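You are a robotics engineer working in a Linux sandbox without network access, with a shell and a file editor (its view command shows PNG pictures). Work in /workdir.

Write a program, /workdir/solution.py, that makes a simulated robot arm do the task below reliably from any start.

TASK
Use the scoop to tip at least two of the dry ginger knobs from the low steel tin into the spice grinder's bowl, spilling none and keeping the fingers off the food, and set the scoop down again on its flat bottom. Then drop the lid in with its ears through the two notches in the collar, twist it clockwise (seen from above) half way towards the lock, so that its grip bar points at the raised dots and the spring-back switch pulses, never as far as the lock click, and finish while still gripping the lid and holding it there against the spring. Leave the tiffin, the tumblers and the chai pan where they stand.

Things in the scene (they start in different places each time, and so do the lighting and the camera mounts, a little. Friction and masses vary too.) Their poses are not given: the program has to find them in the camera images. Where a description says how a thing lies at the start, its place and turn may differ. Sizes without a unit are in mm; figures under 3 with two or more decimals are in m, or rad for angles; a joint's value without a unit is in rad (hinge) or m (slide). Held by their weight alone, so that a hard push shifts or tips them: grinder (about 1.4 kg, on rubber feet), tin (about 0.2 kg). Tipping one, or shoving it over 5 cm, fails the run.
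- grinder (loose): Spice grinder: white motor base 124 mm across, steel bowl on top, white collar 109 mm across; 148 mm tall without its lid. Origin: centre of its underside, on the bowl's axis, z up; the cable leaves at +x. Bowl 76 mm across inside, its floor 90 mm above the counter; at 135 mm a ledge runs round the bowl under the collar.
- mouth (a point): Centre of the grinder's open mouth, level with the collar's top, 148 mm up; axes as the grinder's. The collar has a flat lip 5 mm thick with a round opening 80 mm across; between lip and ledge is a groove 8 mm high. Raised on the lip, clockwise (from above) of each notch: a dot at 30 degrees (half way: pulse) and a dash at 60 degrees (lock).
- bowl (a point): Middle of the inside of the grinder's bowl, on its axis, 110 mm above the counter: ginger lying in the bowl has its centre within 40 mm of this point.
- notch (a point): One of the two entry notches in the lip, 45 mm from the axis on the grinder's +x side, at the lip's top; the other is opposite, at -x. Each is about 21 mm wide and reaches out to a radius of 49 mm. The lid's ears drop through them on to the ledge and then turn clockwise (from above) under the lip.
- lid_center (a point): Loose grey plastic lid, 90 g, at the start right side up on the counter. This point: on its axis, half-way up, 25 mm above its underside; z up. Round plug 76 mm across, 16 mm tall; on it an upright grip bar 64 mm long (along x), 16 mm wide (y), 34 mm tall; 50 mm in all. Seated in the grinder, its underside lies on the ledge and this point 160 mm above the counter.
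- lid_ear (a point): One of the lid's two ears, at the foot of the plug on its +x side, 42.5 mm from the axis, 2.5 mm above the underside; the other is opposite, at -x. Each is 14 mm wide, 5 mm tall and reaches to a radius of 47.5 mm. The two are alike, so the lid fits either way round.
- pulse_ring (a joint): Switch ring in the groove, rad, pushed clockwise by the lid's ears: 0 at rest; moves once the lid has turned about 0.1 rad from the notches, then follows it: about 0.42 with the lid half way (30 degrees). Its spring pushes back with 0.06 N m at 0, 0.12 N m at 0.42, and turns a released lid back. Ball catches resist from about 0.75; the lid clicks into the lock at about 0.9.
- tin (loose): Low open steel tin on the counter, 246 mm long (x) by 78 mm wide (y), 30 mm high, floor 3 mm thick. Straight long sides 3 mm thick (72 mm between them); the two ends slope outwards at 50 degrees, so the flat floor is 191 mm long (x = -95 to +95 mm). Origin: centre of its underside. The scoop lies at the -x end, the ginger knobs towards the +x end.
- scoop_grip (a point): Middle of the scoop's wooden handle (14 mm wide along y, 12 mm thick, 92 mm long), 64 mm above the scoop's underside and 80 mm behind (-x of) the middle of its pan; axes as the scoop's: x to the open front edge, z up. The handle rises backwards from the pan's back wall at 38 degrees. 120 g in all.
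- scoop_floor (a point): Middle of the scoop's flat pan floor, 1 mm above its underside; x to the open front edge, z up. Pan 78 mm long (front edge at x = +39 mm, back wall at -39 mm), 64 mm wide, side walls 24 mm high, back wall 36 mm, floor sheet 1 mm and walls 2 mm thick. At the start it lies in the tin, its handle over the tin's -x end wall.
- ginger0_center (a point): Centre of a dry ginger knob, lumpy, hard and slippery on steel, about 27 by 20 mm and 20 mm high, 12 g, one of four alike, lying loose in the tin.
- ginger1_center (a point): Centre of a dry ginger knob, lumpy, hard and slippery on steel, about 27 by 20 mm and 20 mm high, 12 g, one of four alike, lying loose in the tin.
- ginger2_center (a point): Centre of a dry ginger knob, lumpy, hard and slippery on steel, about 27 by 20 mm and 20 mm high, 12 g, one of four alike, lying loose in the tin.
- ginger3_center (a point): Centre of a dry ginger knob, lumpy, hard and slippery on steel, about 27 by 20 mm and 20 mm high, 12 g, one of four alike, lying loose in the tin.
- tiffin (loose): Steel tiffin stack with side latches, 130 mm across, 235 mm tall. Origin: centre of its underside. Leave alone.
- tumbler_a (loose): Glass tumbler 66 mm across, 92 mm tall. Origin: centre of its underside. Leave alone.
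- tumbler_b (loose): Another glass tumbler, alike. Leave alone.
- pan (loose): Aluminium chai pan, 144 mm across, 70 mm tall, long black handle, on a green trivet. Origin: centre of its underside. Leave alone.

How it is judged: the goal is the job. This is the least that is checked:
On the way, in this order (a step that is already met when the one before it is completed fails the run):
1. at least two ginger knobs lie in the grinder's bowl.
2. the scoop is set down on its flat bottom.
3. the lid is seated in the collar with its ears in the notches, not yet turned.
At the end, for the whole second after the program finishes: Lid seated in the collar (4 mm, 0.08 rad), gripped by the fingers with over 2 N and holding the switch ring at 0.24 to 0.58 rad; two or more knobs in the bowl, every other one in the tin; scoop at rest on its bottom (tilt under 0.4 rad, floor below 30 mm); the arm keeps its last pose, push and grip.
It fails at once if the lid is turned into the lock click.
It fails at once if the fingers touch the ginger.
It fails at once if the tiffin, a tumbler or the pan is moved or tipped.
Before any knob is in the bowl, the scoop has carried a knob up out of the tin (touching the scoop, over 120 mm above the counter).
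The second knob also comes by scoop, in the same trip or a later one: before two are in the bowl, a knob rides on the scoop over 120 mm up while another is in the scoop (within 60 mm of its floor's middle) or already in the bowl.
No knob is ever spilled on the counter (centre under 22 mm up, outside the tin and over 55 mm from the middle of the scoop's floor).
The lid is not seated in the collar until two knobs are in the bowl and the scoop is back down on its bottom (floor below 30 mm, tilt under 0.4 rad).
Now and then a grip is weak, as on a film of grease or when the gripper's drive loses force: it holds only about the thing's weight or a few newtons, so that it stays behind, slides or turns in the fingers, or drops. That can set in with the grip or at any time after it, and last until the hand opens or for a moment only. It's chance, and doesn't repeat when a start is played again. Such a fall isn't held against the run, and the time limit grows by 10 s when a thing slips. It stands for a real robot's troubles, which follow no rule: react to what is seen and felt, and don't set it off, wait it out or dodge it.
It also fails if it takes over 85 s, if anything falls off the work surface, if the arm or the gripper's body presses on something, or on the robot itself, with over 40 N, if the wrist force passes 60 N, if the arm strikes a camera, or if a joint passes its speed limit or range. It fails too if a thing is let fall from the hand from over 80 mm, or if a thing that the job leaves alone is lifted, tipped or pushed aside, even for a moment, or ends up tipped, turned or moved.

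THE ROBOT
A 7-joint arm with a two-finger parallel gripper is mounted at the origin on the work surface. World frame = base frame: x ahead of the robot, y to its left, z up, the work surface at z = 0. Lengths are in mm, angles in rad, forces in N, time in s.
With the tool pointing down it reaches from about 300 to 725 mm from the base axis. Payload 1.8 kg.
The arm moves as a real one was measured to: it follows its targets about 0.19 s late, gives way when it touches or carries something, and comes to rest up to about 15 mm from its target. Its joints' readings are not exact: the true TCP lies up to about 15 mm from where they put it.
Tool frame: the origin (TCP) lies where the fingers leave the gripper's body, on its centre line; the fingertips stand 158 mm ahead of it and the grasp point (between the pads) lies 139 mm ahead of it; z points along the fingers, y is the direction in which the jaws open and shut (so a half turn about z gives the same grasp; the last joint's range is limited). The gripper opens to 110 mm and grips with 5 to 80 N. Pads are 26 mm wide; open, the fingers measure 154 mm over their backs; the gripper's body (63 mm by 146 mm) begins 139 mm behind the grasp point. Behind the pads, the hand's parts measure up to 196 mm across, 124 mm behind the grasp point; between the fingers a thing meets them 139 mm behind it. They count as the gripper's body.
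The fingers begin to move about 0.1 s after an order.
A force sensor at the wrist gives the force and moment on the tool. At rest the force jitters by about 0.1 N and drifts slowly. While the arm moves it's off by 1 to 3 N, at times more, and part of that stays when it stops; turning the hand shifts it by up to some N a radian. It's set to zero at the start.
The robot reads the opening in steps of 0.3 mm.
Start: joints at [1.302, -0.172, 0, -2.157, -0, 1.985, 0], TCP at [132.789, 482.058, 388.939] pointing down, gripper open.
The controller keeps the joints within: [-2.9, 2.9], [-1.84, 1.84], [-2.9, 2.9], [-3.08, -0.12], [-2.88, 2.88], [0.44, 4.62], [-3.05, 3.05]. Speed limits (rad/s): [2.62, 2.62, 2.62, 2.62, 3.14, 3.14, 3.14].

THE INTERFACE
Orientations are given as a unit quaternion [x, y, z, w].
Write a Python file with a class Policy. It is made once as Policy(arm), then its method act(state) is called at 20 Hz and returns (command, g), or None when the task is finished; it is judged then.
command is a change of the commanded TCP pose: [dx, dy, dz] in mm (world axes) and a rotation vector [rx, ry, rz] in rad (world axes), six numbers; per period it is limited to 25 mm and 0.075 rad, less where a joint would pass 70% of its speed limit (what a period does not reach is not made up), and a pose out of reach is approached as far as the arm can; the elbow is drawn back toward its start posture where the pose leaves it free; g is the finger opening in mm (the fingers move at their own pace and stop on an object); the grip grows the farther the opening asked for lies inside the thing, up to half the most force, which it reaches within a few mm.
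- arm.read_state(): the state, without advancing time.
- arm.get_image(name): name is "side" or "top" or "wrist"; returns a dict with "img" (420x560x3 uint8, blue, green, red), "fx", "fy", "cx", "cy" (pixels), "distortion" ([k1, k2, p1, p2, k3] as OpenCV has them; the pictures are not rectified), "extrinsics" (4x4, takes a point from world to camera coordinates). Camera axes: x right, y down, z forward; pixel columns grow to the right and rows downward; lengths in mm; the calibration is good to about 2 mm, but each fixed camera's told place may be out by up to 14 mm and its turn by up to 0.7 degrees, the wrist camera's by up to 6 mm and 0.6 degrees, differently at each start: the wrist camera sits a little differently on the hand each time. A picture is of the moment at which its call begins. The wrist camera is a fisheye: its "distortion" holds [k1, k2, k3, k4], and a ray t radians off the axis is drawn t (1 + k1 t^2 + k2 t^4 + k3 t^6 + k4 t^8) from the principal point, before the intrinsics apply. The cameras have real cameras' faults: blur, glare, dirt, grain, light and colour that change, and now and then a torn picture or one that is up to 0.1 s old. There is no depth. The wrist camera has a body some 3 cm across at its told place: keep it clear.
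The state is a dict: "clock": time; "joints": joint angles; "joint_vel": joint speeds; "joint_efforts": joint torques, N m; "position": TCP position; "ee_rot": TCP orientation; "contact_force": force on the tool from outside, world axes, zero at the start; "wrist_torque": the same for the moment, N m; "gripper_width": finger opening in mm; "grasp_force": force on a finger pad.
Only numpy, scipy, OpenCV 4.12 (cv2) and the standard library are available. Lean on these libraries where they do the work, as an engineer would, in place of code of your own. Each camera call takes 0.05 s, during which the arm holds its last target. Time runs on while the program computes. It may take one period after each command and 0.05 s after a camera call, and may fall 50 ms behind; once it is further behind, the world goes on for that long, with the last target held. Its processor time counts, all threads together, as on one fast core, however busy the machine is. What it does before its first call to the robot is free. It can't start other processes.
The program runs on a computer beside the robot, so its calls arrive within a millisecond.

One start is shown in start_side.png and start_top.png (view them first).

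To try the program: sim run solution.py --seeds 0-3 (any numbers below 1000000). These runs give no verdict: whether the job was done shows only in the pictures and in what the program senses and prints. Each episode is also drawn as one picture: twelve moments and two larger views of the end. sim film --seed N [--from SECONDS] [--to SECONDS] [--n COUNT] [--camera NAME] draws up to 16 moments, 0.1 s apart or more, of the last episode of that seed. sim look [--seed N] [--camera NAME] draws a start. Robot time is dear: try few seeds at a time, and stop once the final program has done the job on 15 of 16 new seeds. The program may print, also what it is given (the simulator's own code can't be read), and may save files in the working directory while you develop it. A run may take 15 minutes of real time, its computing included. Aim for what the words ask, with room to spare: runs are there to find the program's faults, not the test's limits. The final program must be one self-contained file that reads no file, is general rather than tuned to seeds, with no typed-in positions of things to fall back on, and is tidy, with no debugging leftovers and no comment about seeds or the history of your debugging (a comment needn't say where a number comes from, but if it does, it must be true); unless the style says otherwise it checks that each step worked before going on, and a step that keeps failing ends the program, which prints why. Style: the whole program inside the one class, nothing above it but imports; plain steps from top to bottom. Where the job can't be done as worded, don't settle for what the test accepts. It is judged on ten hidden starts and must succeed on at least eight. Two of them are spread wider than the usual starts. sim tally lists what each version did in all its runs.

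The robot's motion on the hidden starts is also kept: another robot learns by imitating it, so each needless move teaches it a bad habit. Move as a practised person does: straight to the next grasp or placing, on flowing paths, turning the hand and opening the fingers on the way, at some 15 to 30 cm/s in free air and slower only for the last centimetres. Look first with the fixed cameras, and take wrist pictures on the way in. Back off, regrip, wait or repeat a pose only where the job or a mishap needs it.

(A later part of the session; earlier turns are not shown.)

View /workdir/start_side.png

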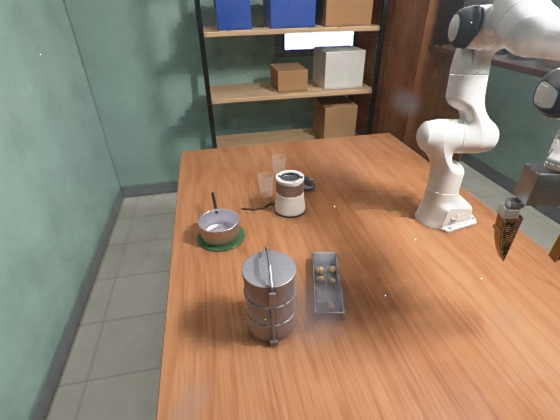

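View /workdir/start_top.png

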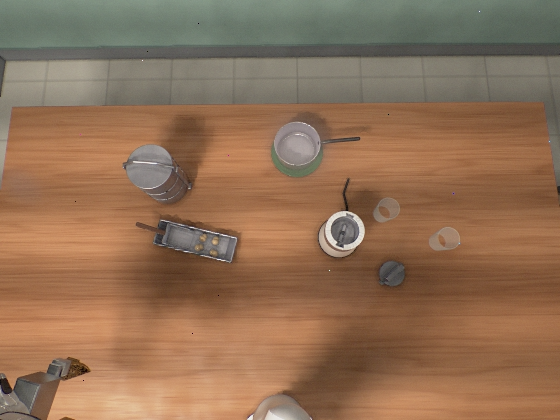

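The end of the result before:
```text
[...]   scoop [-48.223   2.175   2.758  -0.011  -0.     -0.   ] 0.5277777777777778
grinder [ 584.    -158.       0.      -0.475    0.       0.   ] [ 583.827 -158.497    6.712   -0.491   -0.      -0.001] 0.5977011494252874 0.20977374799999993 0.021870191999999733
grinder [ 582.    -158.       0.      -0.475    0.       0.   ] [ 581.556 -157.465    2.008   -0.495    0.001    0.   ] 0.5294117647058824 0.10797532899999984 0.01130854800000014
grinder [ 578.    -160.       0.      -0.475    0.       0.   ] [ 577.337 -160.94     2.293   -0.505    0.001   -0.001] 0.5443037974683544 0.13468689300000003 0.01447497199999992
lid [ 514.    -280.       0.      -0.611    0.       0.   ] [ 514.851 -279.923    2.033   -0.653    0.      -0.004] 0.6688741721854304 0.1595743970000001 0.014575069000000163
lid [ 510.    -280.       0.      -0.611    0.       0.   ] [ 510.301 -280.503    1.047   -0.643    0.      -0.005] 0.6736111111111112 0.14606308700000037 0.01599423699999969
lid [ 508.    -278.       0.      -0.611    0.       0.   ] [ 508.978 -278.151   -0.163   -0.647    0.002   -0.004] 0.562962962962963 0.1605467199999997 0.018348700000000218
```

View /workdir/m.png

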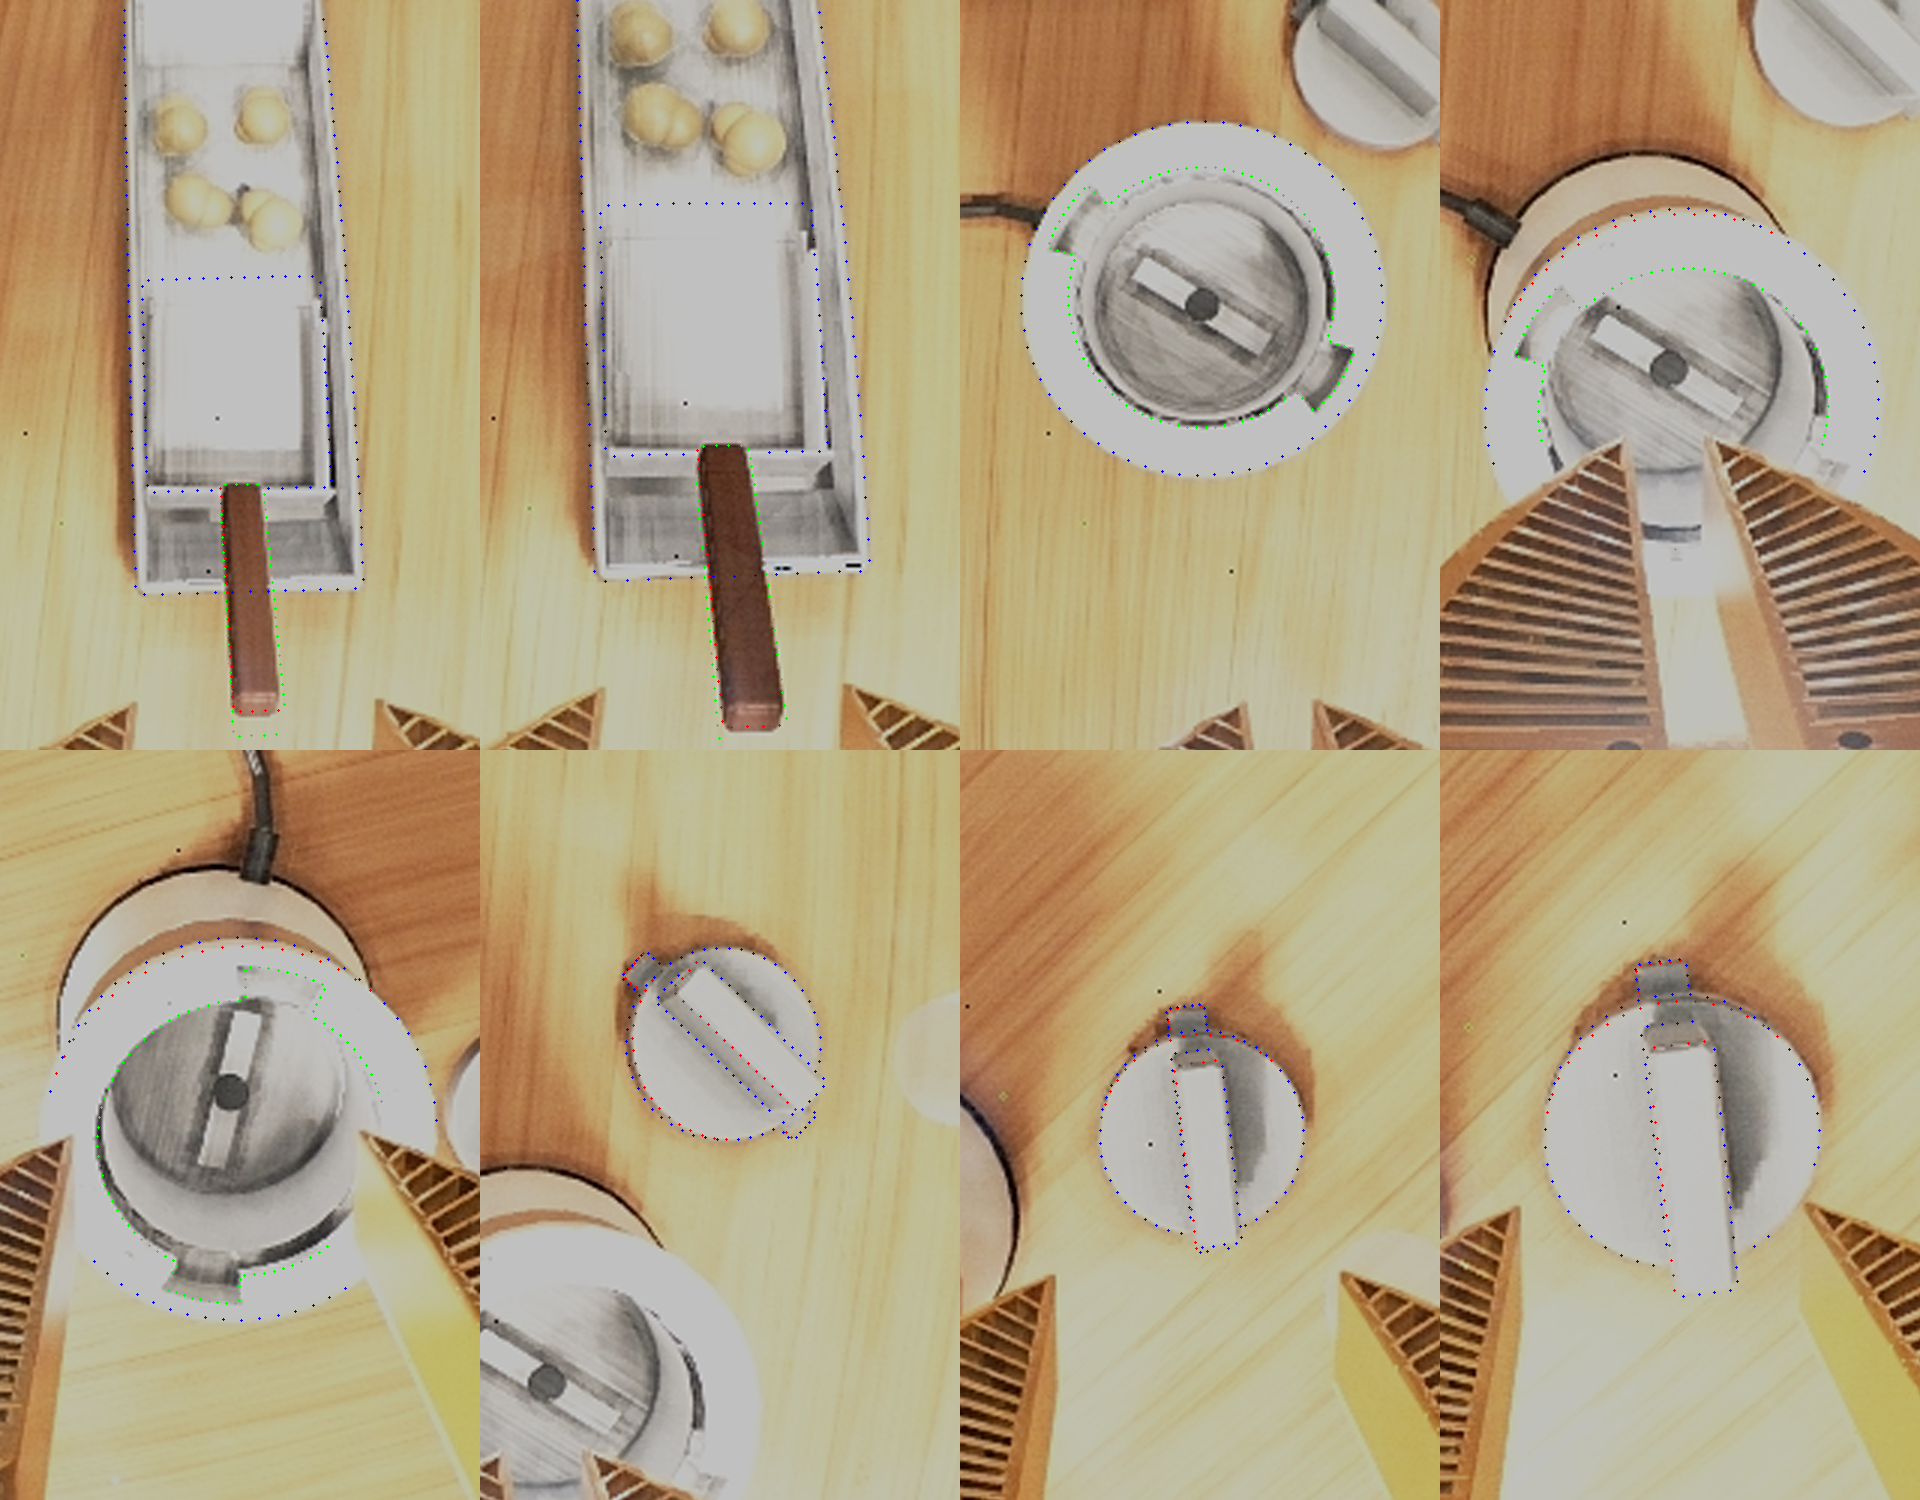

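```bash
cd /workdir; cat > head.py <<'E'
import cv2
import numpy as np
from scipy import ndimage
from scipy.spatial.transform import Rotation


class Policy:
    LIP = 148.0
    LEDGE = 135.0
    NOSE = np.array([39.0, 0.0, 0.0])

    class Failed(Exception):
        pass

    def __init__(self, arm):
        cv2.setNumThreads(1)
        self.arm = arm
        self.shapes = self.make_shapes()
        self.steps = self.job()

    def act(self, state):
        self.state = state
        try:
            return next(self.steps, None)
        except self.Failed as reason:
            print("Stopped:", reason)
            return None

    def job(self):
        self.begin()
        self.survey()
        yield from self.grip_scoop()
        yield from self.scoop_up()
        yield from self.pour()
        yield from self.set_scoop_down()
        yield from self.grip_lid()
        yield from self.seat_lid()
        yield from self.twist()

    def begin(self):
        self.target = self.hand()
        self.goal = self.pose_of(self.target)
        self.moves, self.time, self.clock = [], 0.0, self.state["clock"]
        self.trim, self.trimming = np.zeros(6), np.ones(6)
        self.error = np.zeros(6)
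        self.opening = 110.0
        self.held, self.grip = None, None
        self.mount = np.array(self.arm.get_image("wrist")["extrinsics"]) @ self.hand()

    def survey(self):
        top, side = (self.prepare(self.arm.get_image(name)) for name in ("top", "side"))
        self.poses, self.sure = {}, {}
        for name in ("tin", "grinder", "lid"):
            score, pose = self.scan(top, name)
            if score < 0.6:
                score, pose = max((score, pose), self.scan(side, name), key=lambda found: found[0])
            self.poses[name] = pose
            print(name, score, pose)
        for name in ("grinder", "lid"):
            self.poses[name] = self.search(top, name, self.poses[name], 4, np.radians(np.arange(-90, 90, 10)))
        tin, _ = self.fit(top, "tin", self.poses["tin"], (5, 5, 0, 0.05, 0, 0))
        ends = [tin + (0, 0, 0, turn, 0, 0) for turn in (0, np.pi)]
        scoops = [self.search(top, "scoop", self.within(end, (-50, 0, 3)), 8) for end in ends]
        k = int(np.argmax([self.showing(top, "scoop", s) for s in scoops]))
        self.poses["tin"], self.poses["scoop"] = ends[k], scoops[k]
        self.fixed = dict(self.poses)
        self.seen = set()
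        print(self.poses)

    def grip_scoop(self):
        def grasp(back=0.0):
            return self.within(self.within(self.poses["scoop"], (-80, 0, 64), np.radians(-15)), (0, 0, back))

        def watch(back):
            pic = self.look()
            if self.track(pic, "tin", (8, 8, 6, 0.05, 0.01, 0.005), 0.6):
                if "scoop" not in self.seen:
                    self.poses["scoop"] = self.search(pic, "scoop", self.within(self.poses["tin"], (-50, 0, 3)), 10)
                    self.seen.add("scoop")
                self.poses["scoop"][[2, 4, 5]] = self.within(self.poses["tin"], (-50, 0, 3))[[2, 4, 5]]
                self.track(pic, "scoop", (5, 5, 0, 0.05, 0, 0), 0.35)
                self.steer(grasp(back))

        self.opening = 44
        self.aim(grasp(95))
        yield from self.glide(0.8)
        yield from self.glide(0.35, lambda: watch(95))
        self.aim(grasp(), 1.3)
        yield from self.glide(0.35, lambda: watch(0))
        yield from self.settle()
        yield from self.close_on("scoop")

    def scoop_up(self):
        pic = self.look()
        self.track(pic, "tin", (4, 4, 2, 0.03, 0.005, 0.005), 0.6)
        tin = self.poses["tin"]
        self.trimming[[2, 4]] = 0
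        self.carry(self.nose_at(tin, (20, 0, 1), 2), 0.7)
        yield from self.glide(0.5)
        self.carry(self.nose_at(tin, (97, 0, 1), 2), 1.5)
        yield from self.glide(-0.1, self.look)
        self.carry(self.nose_at(tin, (117, 0, 33), -20), 1.2)
        yield from self.glide(0.1, self.look)
        self.trimming[:] = 1

    def pour(self):
        shift = self.poses["tin"] - self.fixed["tin"]
        for name in ("grinder", "lid"):
            self.poses[name] = self.poses[name] + np.r_[shift[:3], 0, 0, 0]
        heading = self.poses["tin"][3]

        def over(height, tilt):
            return self.nose_at(np.r_[self.poses["grinder"][:3], heading, 0, 0], (-18, 0, self.LIP + height), tilt)

        def watch():
            if self.track(self.look(), "grinder", (6, 6, 3, 0.1, 0, 0), 0.4):
                self.steer(self.hand_for(over(24, -10)))

        self.carry(self.nose_at(self.poses["tin"], (110, 0, self.LIP + 35), -15), 1.2)
        yield from self.glide(0.45, self.look)
        self.carry(over(24, -10))
        yield from self.glide(0.6, self.look)
        yield from self.glide(0.0, watch)
        self.carry(over(9, 12), 0.8)
        yield from self.glide(0.35, self.look)
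        self.carry(over(6, 48), 1.5)
        yield from self.glide(-0.4, self.look)

    def set_scoop_down(self):
        spot = self.within(self.poses["tin"], (0, -110, 0))
        spot[4:] = 0
        here = self.pose_of(self.frame(self.goal) @ self.grip)
        self.carry(self.nose_at(np.r_[self.poses["grinder"][:3], here[3], 0, 0], (-70, 0, self.LIP + 25), 15), 0.9)
        yield from self.glide(0.5, self.look)
        self.carry(spot + (0, 0, 150, 0, 0, 0))
        yield from self.glide(0.8, self.look)
        self.carry(spot + (0, 0, 12, 0, 0, 0), 1.2)
        yield from self.glide(0.3, self.look)
        self.trimming[[2, 4]] = 0
        self.carry(spot + (0, 0, -8, 0, 0, 0), 0.9)
        yield from self.glide(-0.2, self.look)
        yield from self.release()

    def grip_lid(self):
        def grasp(back=0.0):
            lid = self.poses["lid"]
            return np.r_[lid[:2], lid[2] + 43 + back, yaw + self.wrap(lid[3] - yaw, np.pi), 0, 0]

        def watch(back):
            if self.track(self.look(), "lid", (8, 8, 4, 0.1, 0, 0), 0.4):
                self.steer(grasp(back))

        middle = (self.goal[3] + self.wrap(self.poses["grinder"][3], np.pi)) / 2
        yaw = middle + self.wrap(self.poses["lid"][3] - middle, np.pi)
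        self.aim(np.r_[self.goal[:2], 215, self.goal[3], 0, 0], 1.0)
        yield from self.glide(0.6)
        self.aim(grasp(170))
        yield from self.glide(0.7)
        yield from self.glide(0.3, lambda: watch(170))
        self.aim(grasp(), 1.5)
        yield from self.glide(0.35, lambda: watch(0))
        yield from self.settle()
        yield from self.close_on("lid")

    def seat_lid(self):
        def over(height):
            grinder = self.poses["grinder"]
            return np.r_[grinder[:2], grinder[2] + height, lid[3] + self.wrap(yaw - lid[3] + self.wrap(grinder[3] - yaw, np.pi)), 0, 0]

        def check():
            self.track_held(self.look(), (3, 3, 2, 0.03, 0.01, 0.005))

        def watch(height):
            if self.track(self.look(), "grinder", (6, 6, 3, 0.1, 0, 0), 0.4):
                self.steer(self.hand_for(over(height)))

        if self.grip[0, 0] < 0:
            self.grip = self.grip @ np.diag([-1.0, -1, 1, 1])
        lid = self.pose_of(self.frame(self.goal) @ self.grip)
        yaw = self.wrap(self.poses["grinder"][3], np.pi)
        self.carry(lid + (0, 0, self.LIP + 35, 0, 0, 0), 1.2)
        yield from self.glide(0.45, check)
        self.carry(over(self.LIP + 35))
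        yield from self.glide(0.7, self.look)
        yield from self.glide(0.3, lambda: watch(self.LIP + 35))
        self.carry(over(self.LIP + 8), 0.8)
        yield from self.glide(-0.2, lambda: watch(self.LIP + 8))
        yield from self.settle(0.8)
        self.trimming[2] = 0
        self.carry(over(self.LEDGE - 6), 1.0)
        yield from self.glide(-0.3, self.look)

    def twist(self):
        self.trimming[:] = (0, 0, 0, 1, 0, 0)
        lid = self.pose_of(self.frame(self.goal) @ self.grip)
        self.carry(lid - (0, 0, 0, np.radians(30), 0, 0), 1.0)
        yield from self.glide(-0.5, self.look)

    # ---------------------------------------------------------------- handling

    def close_on(self, name):
        self.grip = np.linalg.inv(self.hand()) @ self.frame(self.poses[name])
        self.opening = 0.0
        yield from self.pause(0.5)
        self.held = name

    def release(self):
        self.opening = 44.0
        self.held = None
        yield from self.pause(0.3)
        self.trimming[:] = 1

    def nose_at(self, base, point, tilt):
        return self.within(self.within(base, point, np.radians(tilt)), -self.NOSE)

    def hand_for(self, pose):
        return self.pose_of(self.frame(pose) @ np.linalg.inv(self.grip))

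    def carry(self, pose, duration=None):
        self.aim(self.hand_for(pose), duration, self.place(self.grip, self.NOSE if self.held == "scoop" else np.zeros(3)))

    def within(self, pose, point, pitch=0.0):
        return self.pose_of(self.frame(pose) @ self.frame(np.r_[point, 0, pitch, 0]))

    def look(self):
        pic = self.prepare(self.arm.get_image("wrist"), self.state["gripper_width"])
        return pic

    def track(self, pic, name, spread, least):
        if self.held and self.held != name:
            pic = dict(pic, hidden=pic["hidden"].copy())
            for part in self.shapes[self.held]:
                self.cover(pic, pic["hidden"], self.place(pic["hand"] @ self.grip, part["edges"][:, 0]), 4)
        start = self.poses[name]
        if name not in self.seen:
            start = self.search(pic, name, start, 36)
            start = self.search(pic, name, start, 4, np.radians((-4, 0, 4) if name == "tin" else np.arange(-16, 17, 8)))
        pose, share = self.fit(pic, name, start, spread)
        if share >= least:
            self.poses[name] = pose
            self.seen.add(name)
        return share >= least

    def track_held(self, pic, spread):
        pose, share = self.fit(pic, self.held, self.pose_of(pic["hand"] @ self.grip), spread)
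        if share > 0.4:
            self.grip = np.linalg.inv(pic["hand"]) @ self.frame(pose)

    # ------------------------------------------------------------------ motion

    def hand(self):
        """The hand's frame: at the grasp point, x towards the camera, z up along the fingers."""
        T = np.eye(4)
        T[:3, :3] = Rotation.from_quat(self.state["ee_rot"]).as_matrix() * (1, -1, -1)
        T[:3, 3] = self.state["position"] - 139 * T[:3, 2]
        return T

    def aim(self, goal, duration=None, pivot=(0, 0, 0)):
        goal = np.array(goal, float)
        bearing = np.arctan2(goal[1], goal[0])
        goal[3] = bearing + self.wrap(goal[3] - bearing)
        change = goal - self.goal
        if duration is None:
            duration = 0.4 + max(np.linalg.norm(change[:3]) / 220, np.linalg.norm(change[3:]) / 0.95)
        self.moves.append((self.time, duration, self.goal, goal, np.array(pivot, float)))
        self.goal = goal

    def steer(self, goal):
        self.aim(goal, np.clip(self.time_left(), 0.3, 0.6))
        
    def time_left(self):
        return self.moves[-1][0] + self.moves[-1][1] - self.time if 0 else max((m[0] + m[1] for m in self.moves), default=0) - self.time

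    def planned(self, time):
        pose = self.goal.copy()
        for start, duration, a, b, pivot in self.moves:
            if time < start + duration:
                s = 0.5 - 0.5 * np.cos(np.pi * max(time - start, 0) / duration)
                pose -= (1 - s) * (b - a)
                if pivot.any():
                    arms = Rotation.from_euler("ZYX", [a[3:], b[3:], (a + s * (b - a))[3:]]).apply(pivot)
                    pose[:3] += (1 - s) * arms[0] + s * arms[1] - arms[2]
        return pose

    def command(self):
        self.time += np.clip(self.state["clock"] - self.clock, 0.05, 0.1)
        self.clock = self.state["clock"]
        now, due = self.planned(self.time), self.planned(self.time - 0.22)
        self.error = due - self.pose_of(self.hand())
        self.error[3] = self.wrap(self.error[3])
        scale = np.array([1, 1, 1, 0.004, 0.004, 0.004])
        slow = 1 / (1 + (np.linalg.norm((now - due) / scale) / 25) ** 2)
        error = np.clip(self.error, -8 * scale, 8 * scale)
        self.trim = np.clip(self.trim + 0.15 * slow * self.trimming * error, -15 * scale, 15 * scale)
        wanted = self.frame(now + self.trim + 0.6 * slow * error)
        shift = self.place(wanted, (0, 0, 139)) - self.place(self.target, (0, 0, 139))
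        turn = Rotation.from_matrix(wanted[:3, :3] @ self.target[:3, :3].T).as_rotvec()
        part = 1 / max(1, np.linalg.norm(shift) / 24, np.linalg.norm(turn) / 0.074)
        tcp = self.place(self.target, (0, 0, 139)) + part * shift
        self.target[:3, :3] = Rotation.from_rotvec(part * turn).as_matrix() @ self.target[:3, :3]
        self.target[:3, 3] = tcp - 139 * self.target[:3, 2]
        return np.r_[shift, turn] * part, self.opening

    def glide(self, left=0.0, watch=None):
        end = self.time + self.time_left() - left
        ticks = 0
        while self.time < end:
            if watch and ticks % 3 == 0:
                watch()
            ticks += 1
            yield self.command()

    def pause(self, duration):
        for _ in range(round(duration * 20)):
            yield self.command()

    def settle(self, tolerance=1.5):
        yield from self.glide(-0.15)
        for _ in range(16):
            if np.linalg.norm(self.error[:3]) < tolerance:
                break
            yield self.command()

    def showing(self, pic, name, pose):
        _, uv, normal, look = self.visible_edges(pic, name, pose)
        strength = self.edge_strength(pic, uv[:, None], normal, look)[look[:, 1] > 0]
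        return np.mean(strength / (strength + 0.08))

    def scan(self, pic, name):
        x, y = np.meshgrid(np.arange(200, 860, 4.0), np.arange(-620, 620, 4.0), indexing="ij")
        u, v = np.mgrid[-140:141:4, -140:141:4]
        r = np.hypot(u, v)
        height = {"tin": 20, "lid": 20, "grinder": self.LIP}[name]
        redness, light = cv2.split(self.sample(pic["maps"], self.project(pic, np.dstack([x, y, 0 * x + height]))))

        def match(image, pattern, window):
            window = (window / window.sum()).astype(np.float32)
            pattern = pattern - (pattern * window).sum()
            kernel = (pattern * window / np.sqrt((pattern ** 2 * window).sum())).astype(np.float32)
            variance = cv2.filter2D(image ** 2, -1, window) - cv2.filter2D(image, -1, window) ** 2
            return cv2.filter2D(image, -1, kernel) / np.sqrt(abs(variance) + 0.01 ** 2)

        yaws = np.radians(np.arange(0, 180, 10)) if name == "tin" else [0.0]
        scores = []
        for yaw in yaws:
            a, b = abs(u * np.cos(yaw) + v * np.sin(yaw)), abs(v * np.cos(yaw) - u * np.sin(yaw))
            if name == "tin":
                scores.append(match(-redness, (a < 123) & (b < 41), (a < 138) & (b < 58)))
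            elif name == "lid":
                scores.append(match(-redness, r < 40, r < 58))
            else:
                scores.append((match(light, (r > 40) & (r < 54), (r > 26) & (r < 64))
                               + match(-redness, r < 54, (r > 42) & (r < 68))) / 2)
        scores = np.array(scores)
        k, i, j = np.unravel_index(scores.argmax(), scores.shape)
        return scores.max(), np.array([x[i, j], y[i, j], 0, yaws[k], 0, 0])

E
cat > dbg.py <<'E'


import pickle, time as _t, sys
Base = Policy
class Policy(Base):
    def __init__(s, arm):
        super().__init__(arm); s.L=[]; s.P=[]; s.F=[]; s.phase=''
        get=arm.get_image
        class A:
            def get_image(_, n):
                p=get(n); s.P.append(dict(p,name=n,clock=s.state['clock'],w=s.state['gripper_width'],phase=s.where(),grip=getattr(s,'grip',None),held=getattr(s,'held',None),poses=dict(getattr(s,'poses',{})))); p=dict(p); p['id']=len(s.P)-1; return p
            def read_state(_): return arm.read_state()
        s.arm=A()
    def where(s):
        g=s.steps;o=[]
        while g is not None and hasattr(g,'gi_code'):
            o.append(g.gi_code.co_name);g=g.gi_yieldfrom
        return '/'.join(o[1:]) or s.phase
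    def fit(s,pic,name,prior,*a,**k):
        r=super().fit(pic,name,prior,*a,**k); s.F.append((pic['id'],name,np.array(prior),r[0].copy(),r[1])); return r
    def act(s,st):
        try: r=super().act(st)
        except Exception:
            import traceback; print(traceback.format_exc()); r=None
        s.phase=s.where()
        s.L.append(dict(st,phase=s.phase,hand=s.pose_of(s.hand()),err=s.error.copy(),trim=s.trim.copy(),goal=s.goal.copy(),cmd=r))
        if r is None:
            key='%d_%d'%tuple(np.round(s.P[1]['extrinsics'][:2,3]*10))
            pickle.dump((s.L,s.P,s.F,s.mount),open('/workdir/d/run_%s.pkl'%key,'wb')); print('KEY',key)
        return r
E
cat > r.sh <<'E'
#!/bin/bash
cd /workdir
if [ -f head.py ]; then cat head.py vis.py > solution.py; fi
cat solution.py dbg.py $2 > dev.py
sim run dev.py --seeds $1 > out.txt 2>&1
awk '/^seed [0-9]+: /{s=$2; sub(":","",s)} /KEY/{system("mv d/run_"$2".pkl d/s"s".pkl")}' out.txt
grep -v KEY out.txt
E
chmod +x r.sh; time ./r.sh 1
```

```text
seed 1: stopped at 31.67 s: the program stopped with an error, or used up its computing time (31.67 s, 0.38 s of it while the program computed)
  peaks (forces smoothed over 0.04 s; joint_speed as a share of its limit): {'wrist_N': 12.5, 'joint_speed': 0.44}
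  printed:
    Traceback (most recent call last):
      File "/workdir/dev.py", line 569, in act
    OSError: [Errno 27] File too large
    tin 0.85432464 [520.         328.           0.           1.57079633   0.
       0.        ]
    grinder 0.7558507 [464.  16.   0.   0.   0.   0.]
    lid 0.91920894 [ 544. -340.    0.    0.    0.    0.]
    {'tin': array([ 5.17290575e+02,  3.27032819e+02,  2.44134693e-13,  4.68175474e+00,
           -4.64402298e-11, -2.95204914e-11]), 'grinder': array([464.        ,  16.        ,   0.        ,   0.52359878,
             0.        ,   0.        ]), 'lid': array([ 544.       , -344.       ,    0.       ,   -0.6981317,
              0.       ,    0.       ]), 'scoop': array([ 5.20822048e+02,  3.75009360e+02,  3.00000000e+00, -1.60143057e+00,
           -4.64401850e-11, -2.95203861e-11])}
seed 1 drawn, picture: /workdir/pics/film_14_1.png
1 run
sh: -c: line 1: syntax error near unexpected token `('
sh: -c: line 1: `mv d/run_print('KEY',key).pkl d/s1.pkl'

real	2m57.014s
user	0m0.118s
sys	0m0.032s
```

View /workdir/pics/film_14_1.png

```bash
cd /workdir; ls -la d | tail -4; df -h . | tail -1
```

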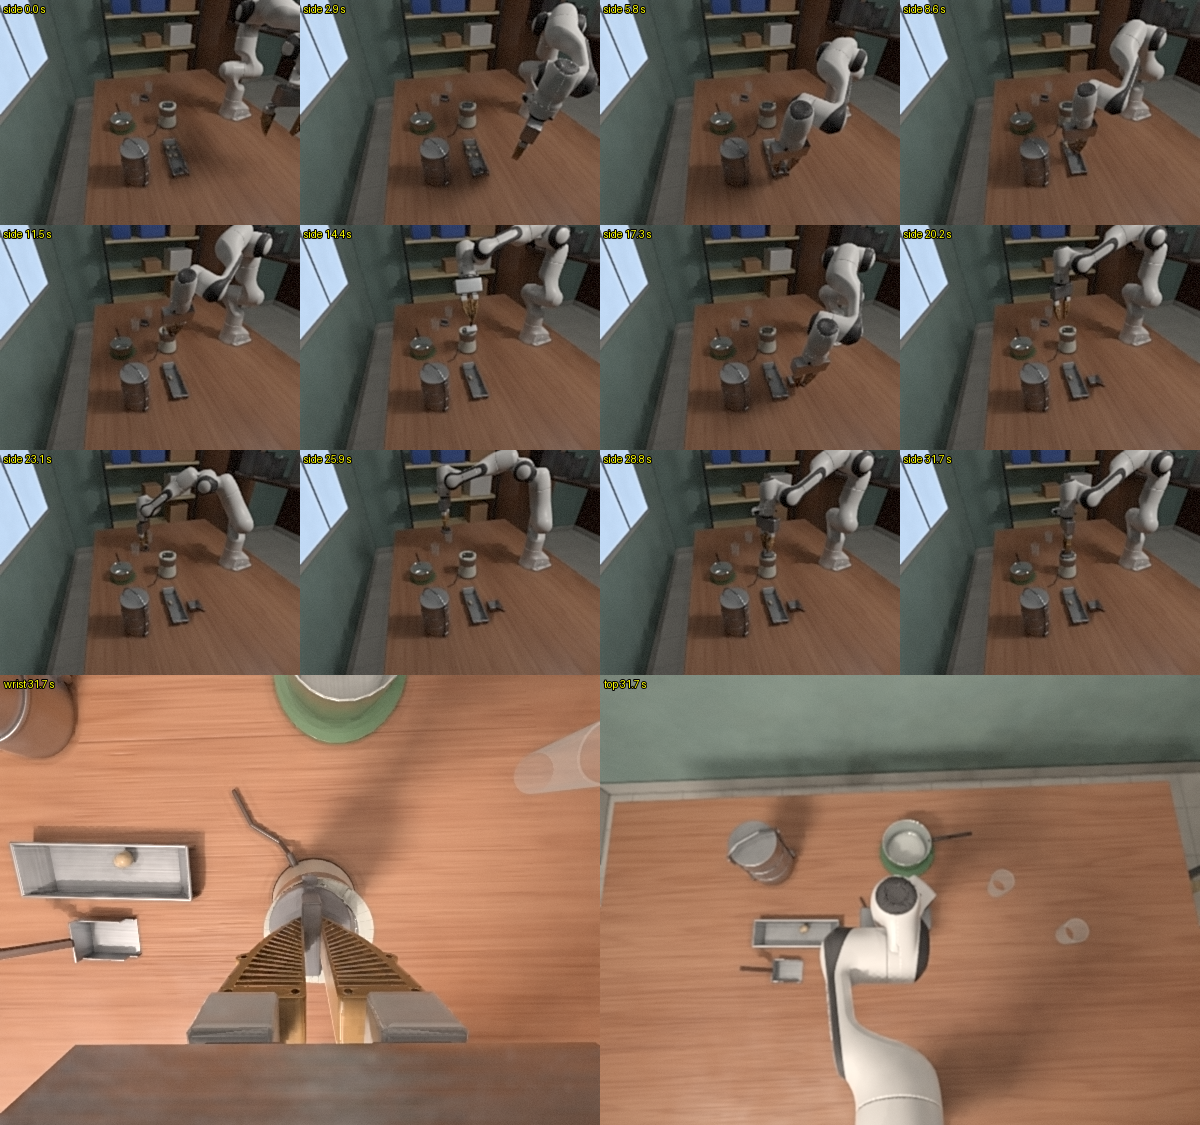

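```text
-rw-r--r-- 1 agent agent  4942388 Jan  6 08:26 g1799223998885386730.pkl
-rw-r--r-- 1 agent agent  4942388 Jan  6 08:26 g1799224001956686474.pkl
-rw-r--r-- 1 agent agent  4942388 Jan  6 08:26 g1799224002805864187.pkl
-rw-r--r-- 1 agent agent 67108864 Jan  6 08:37 run_321_5921.pkl
/dev/vda        252G  2.0G   80G   3% /
```

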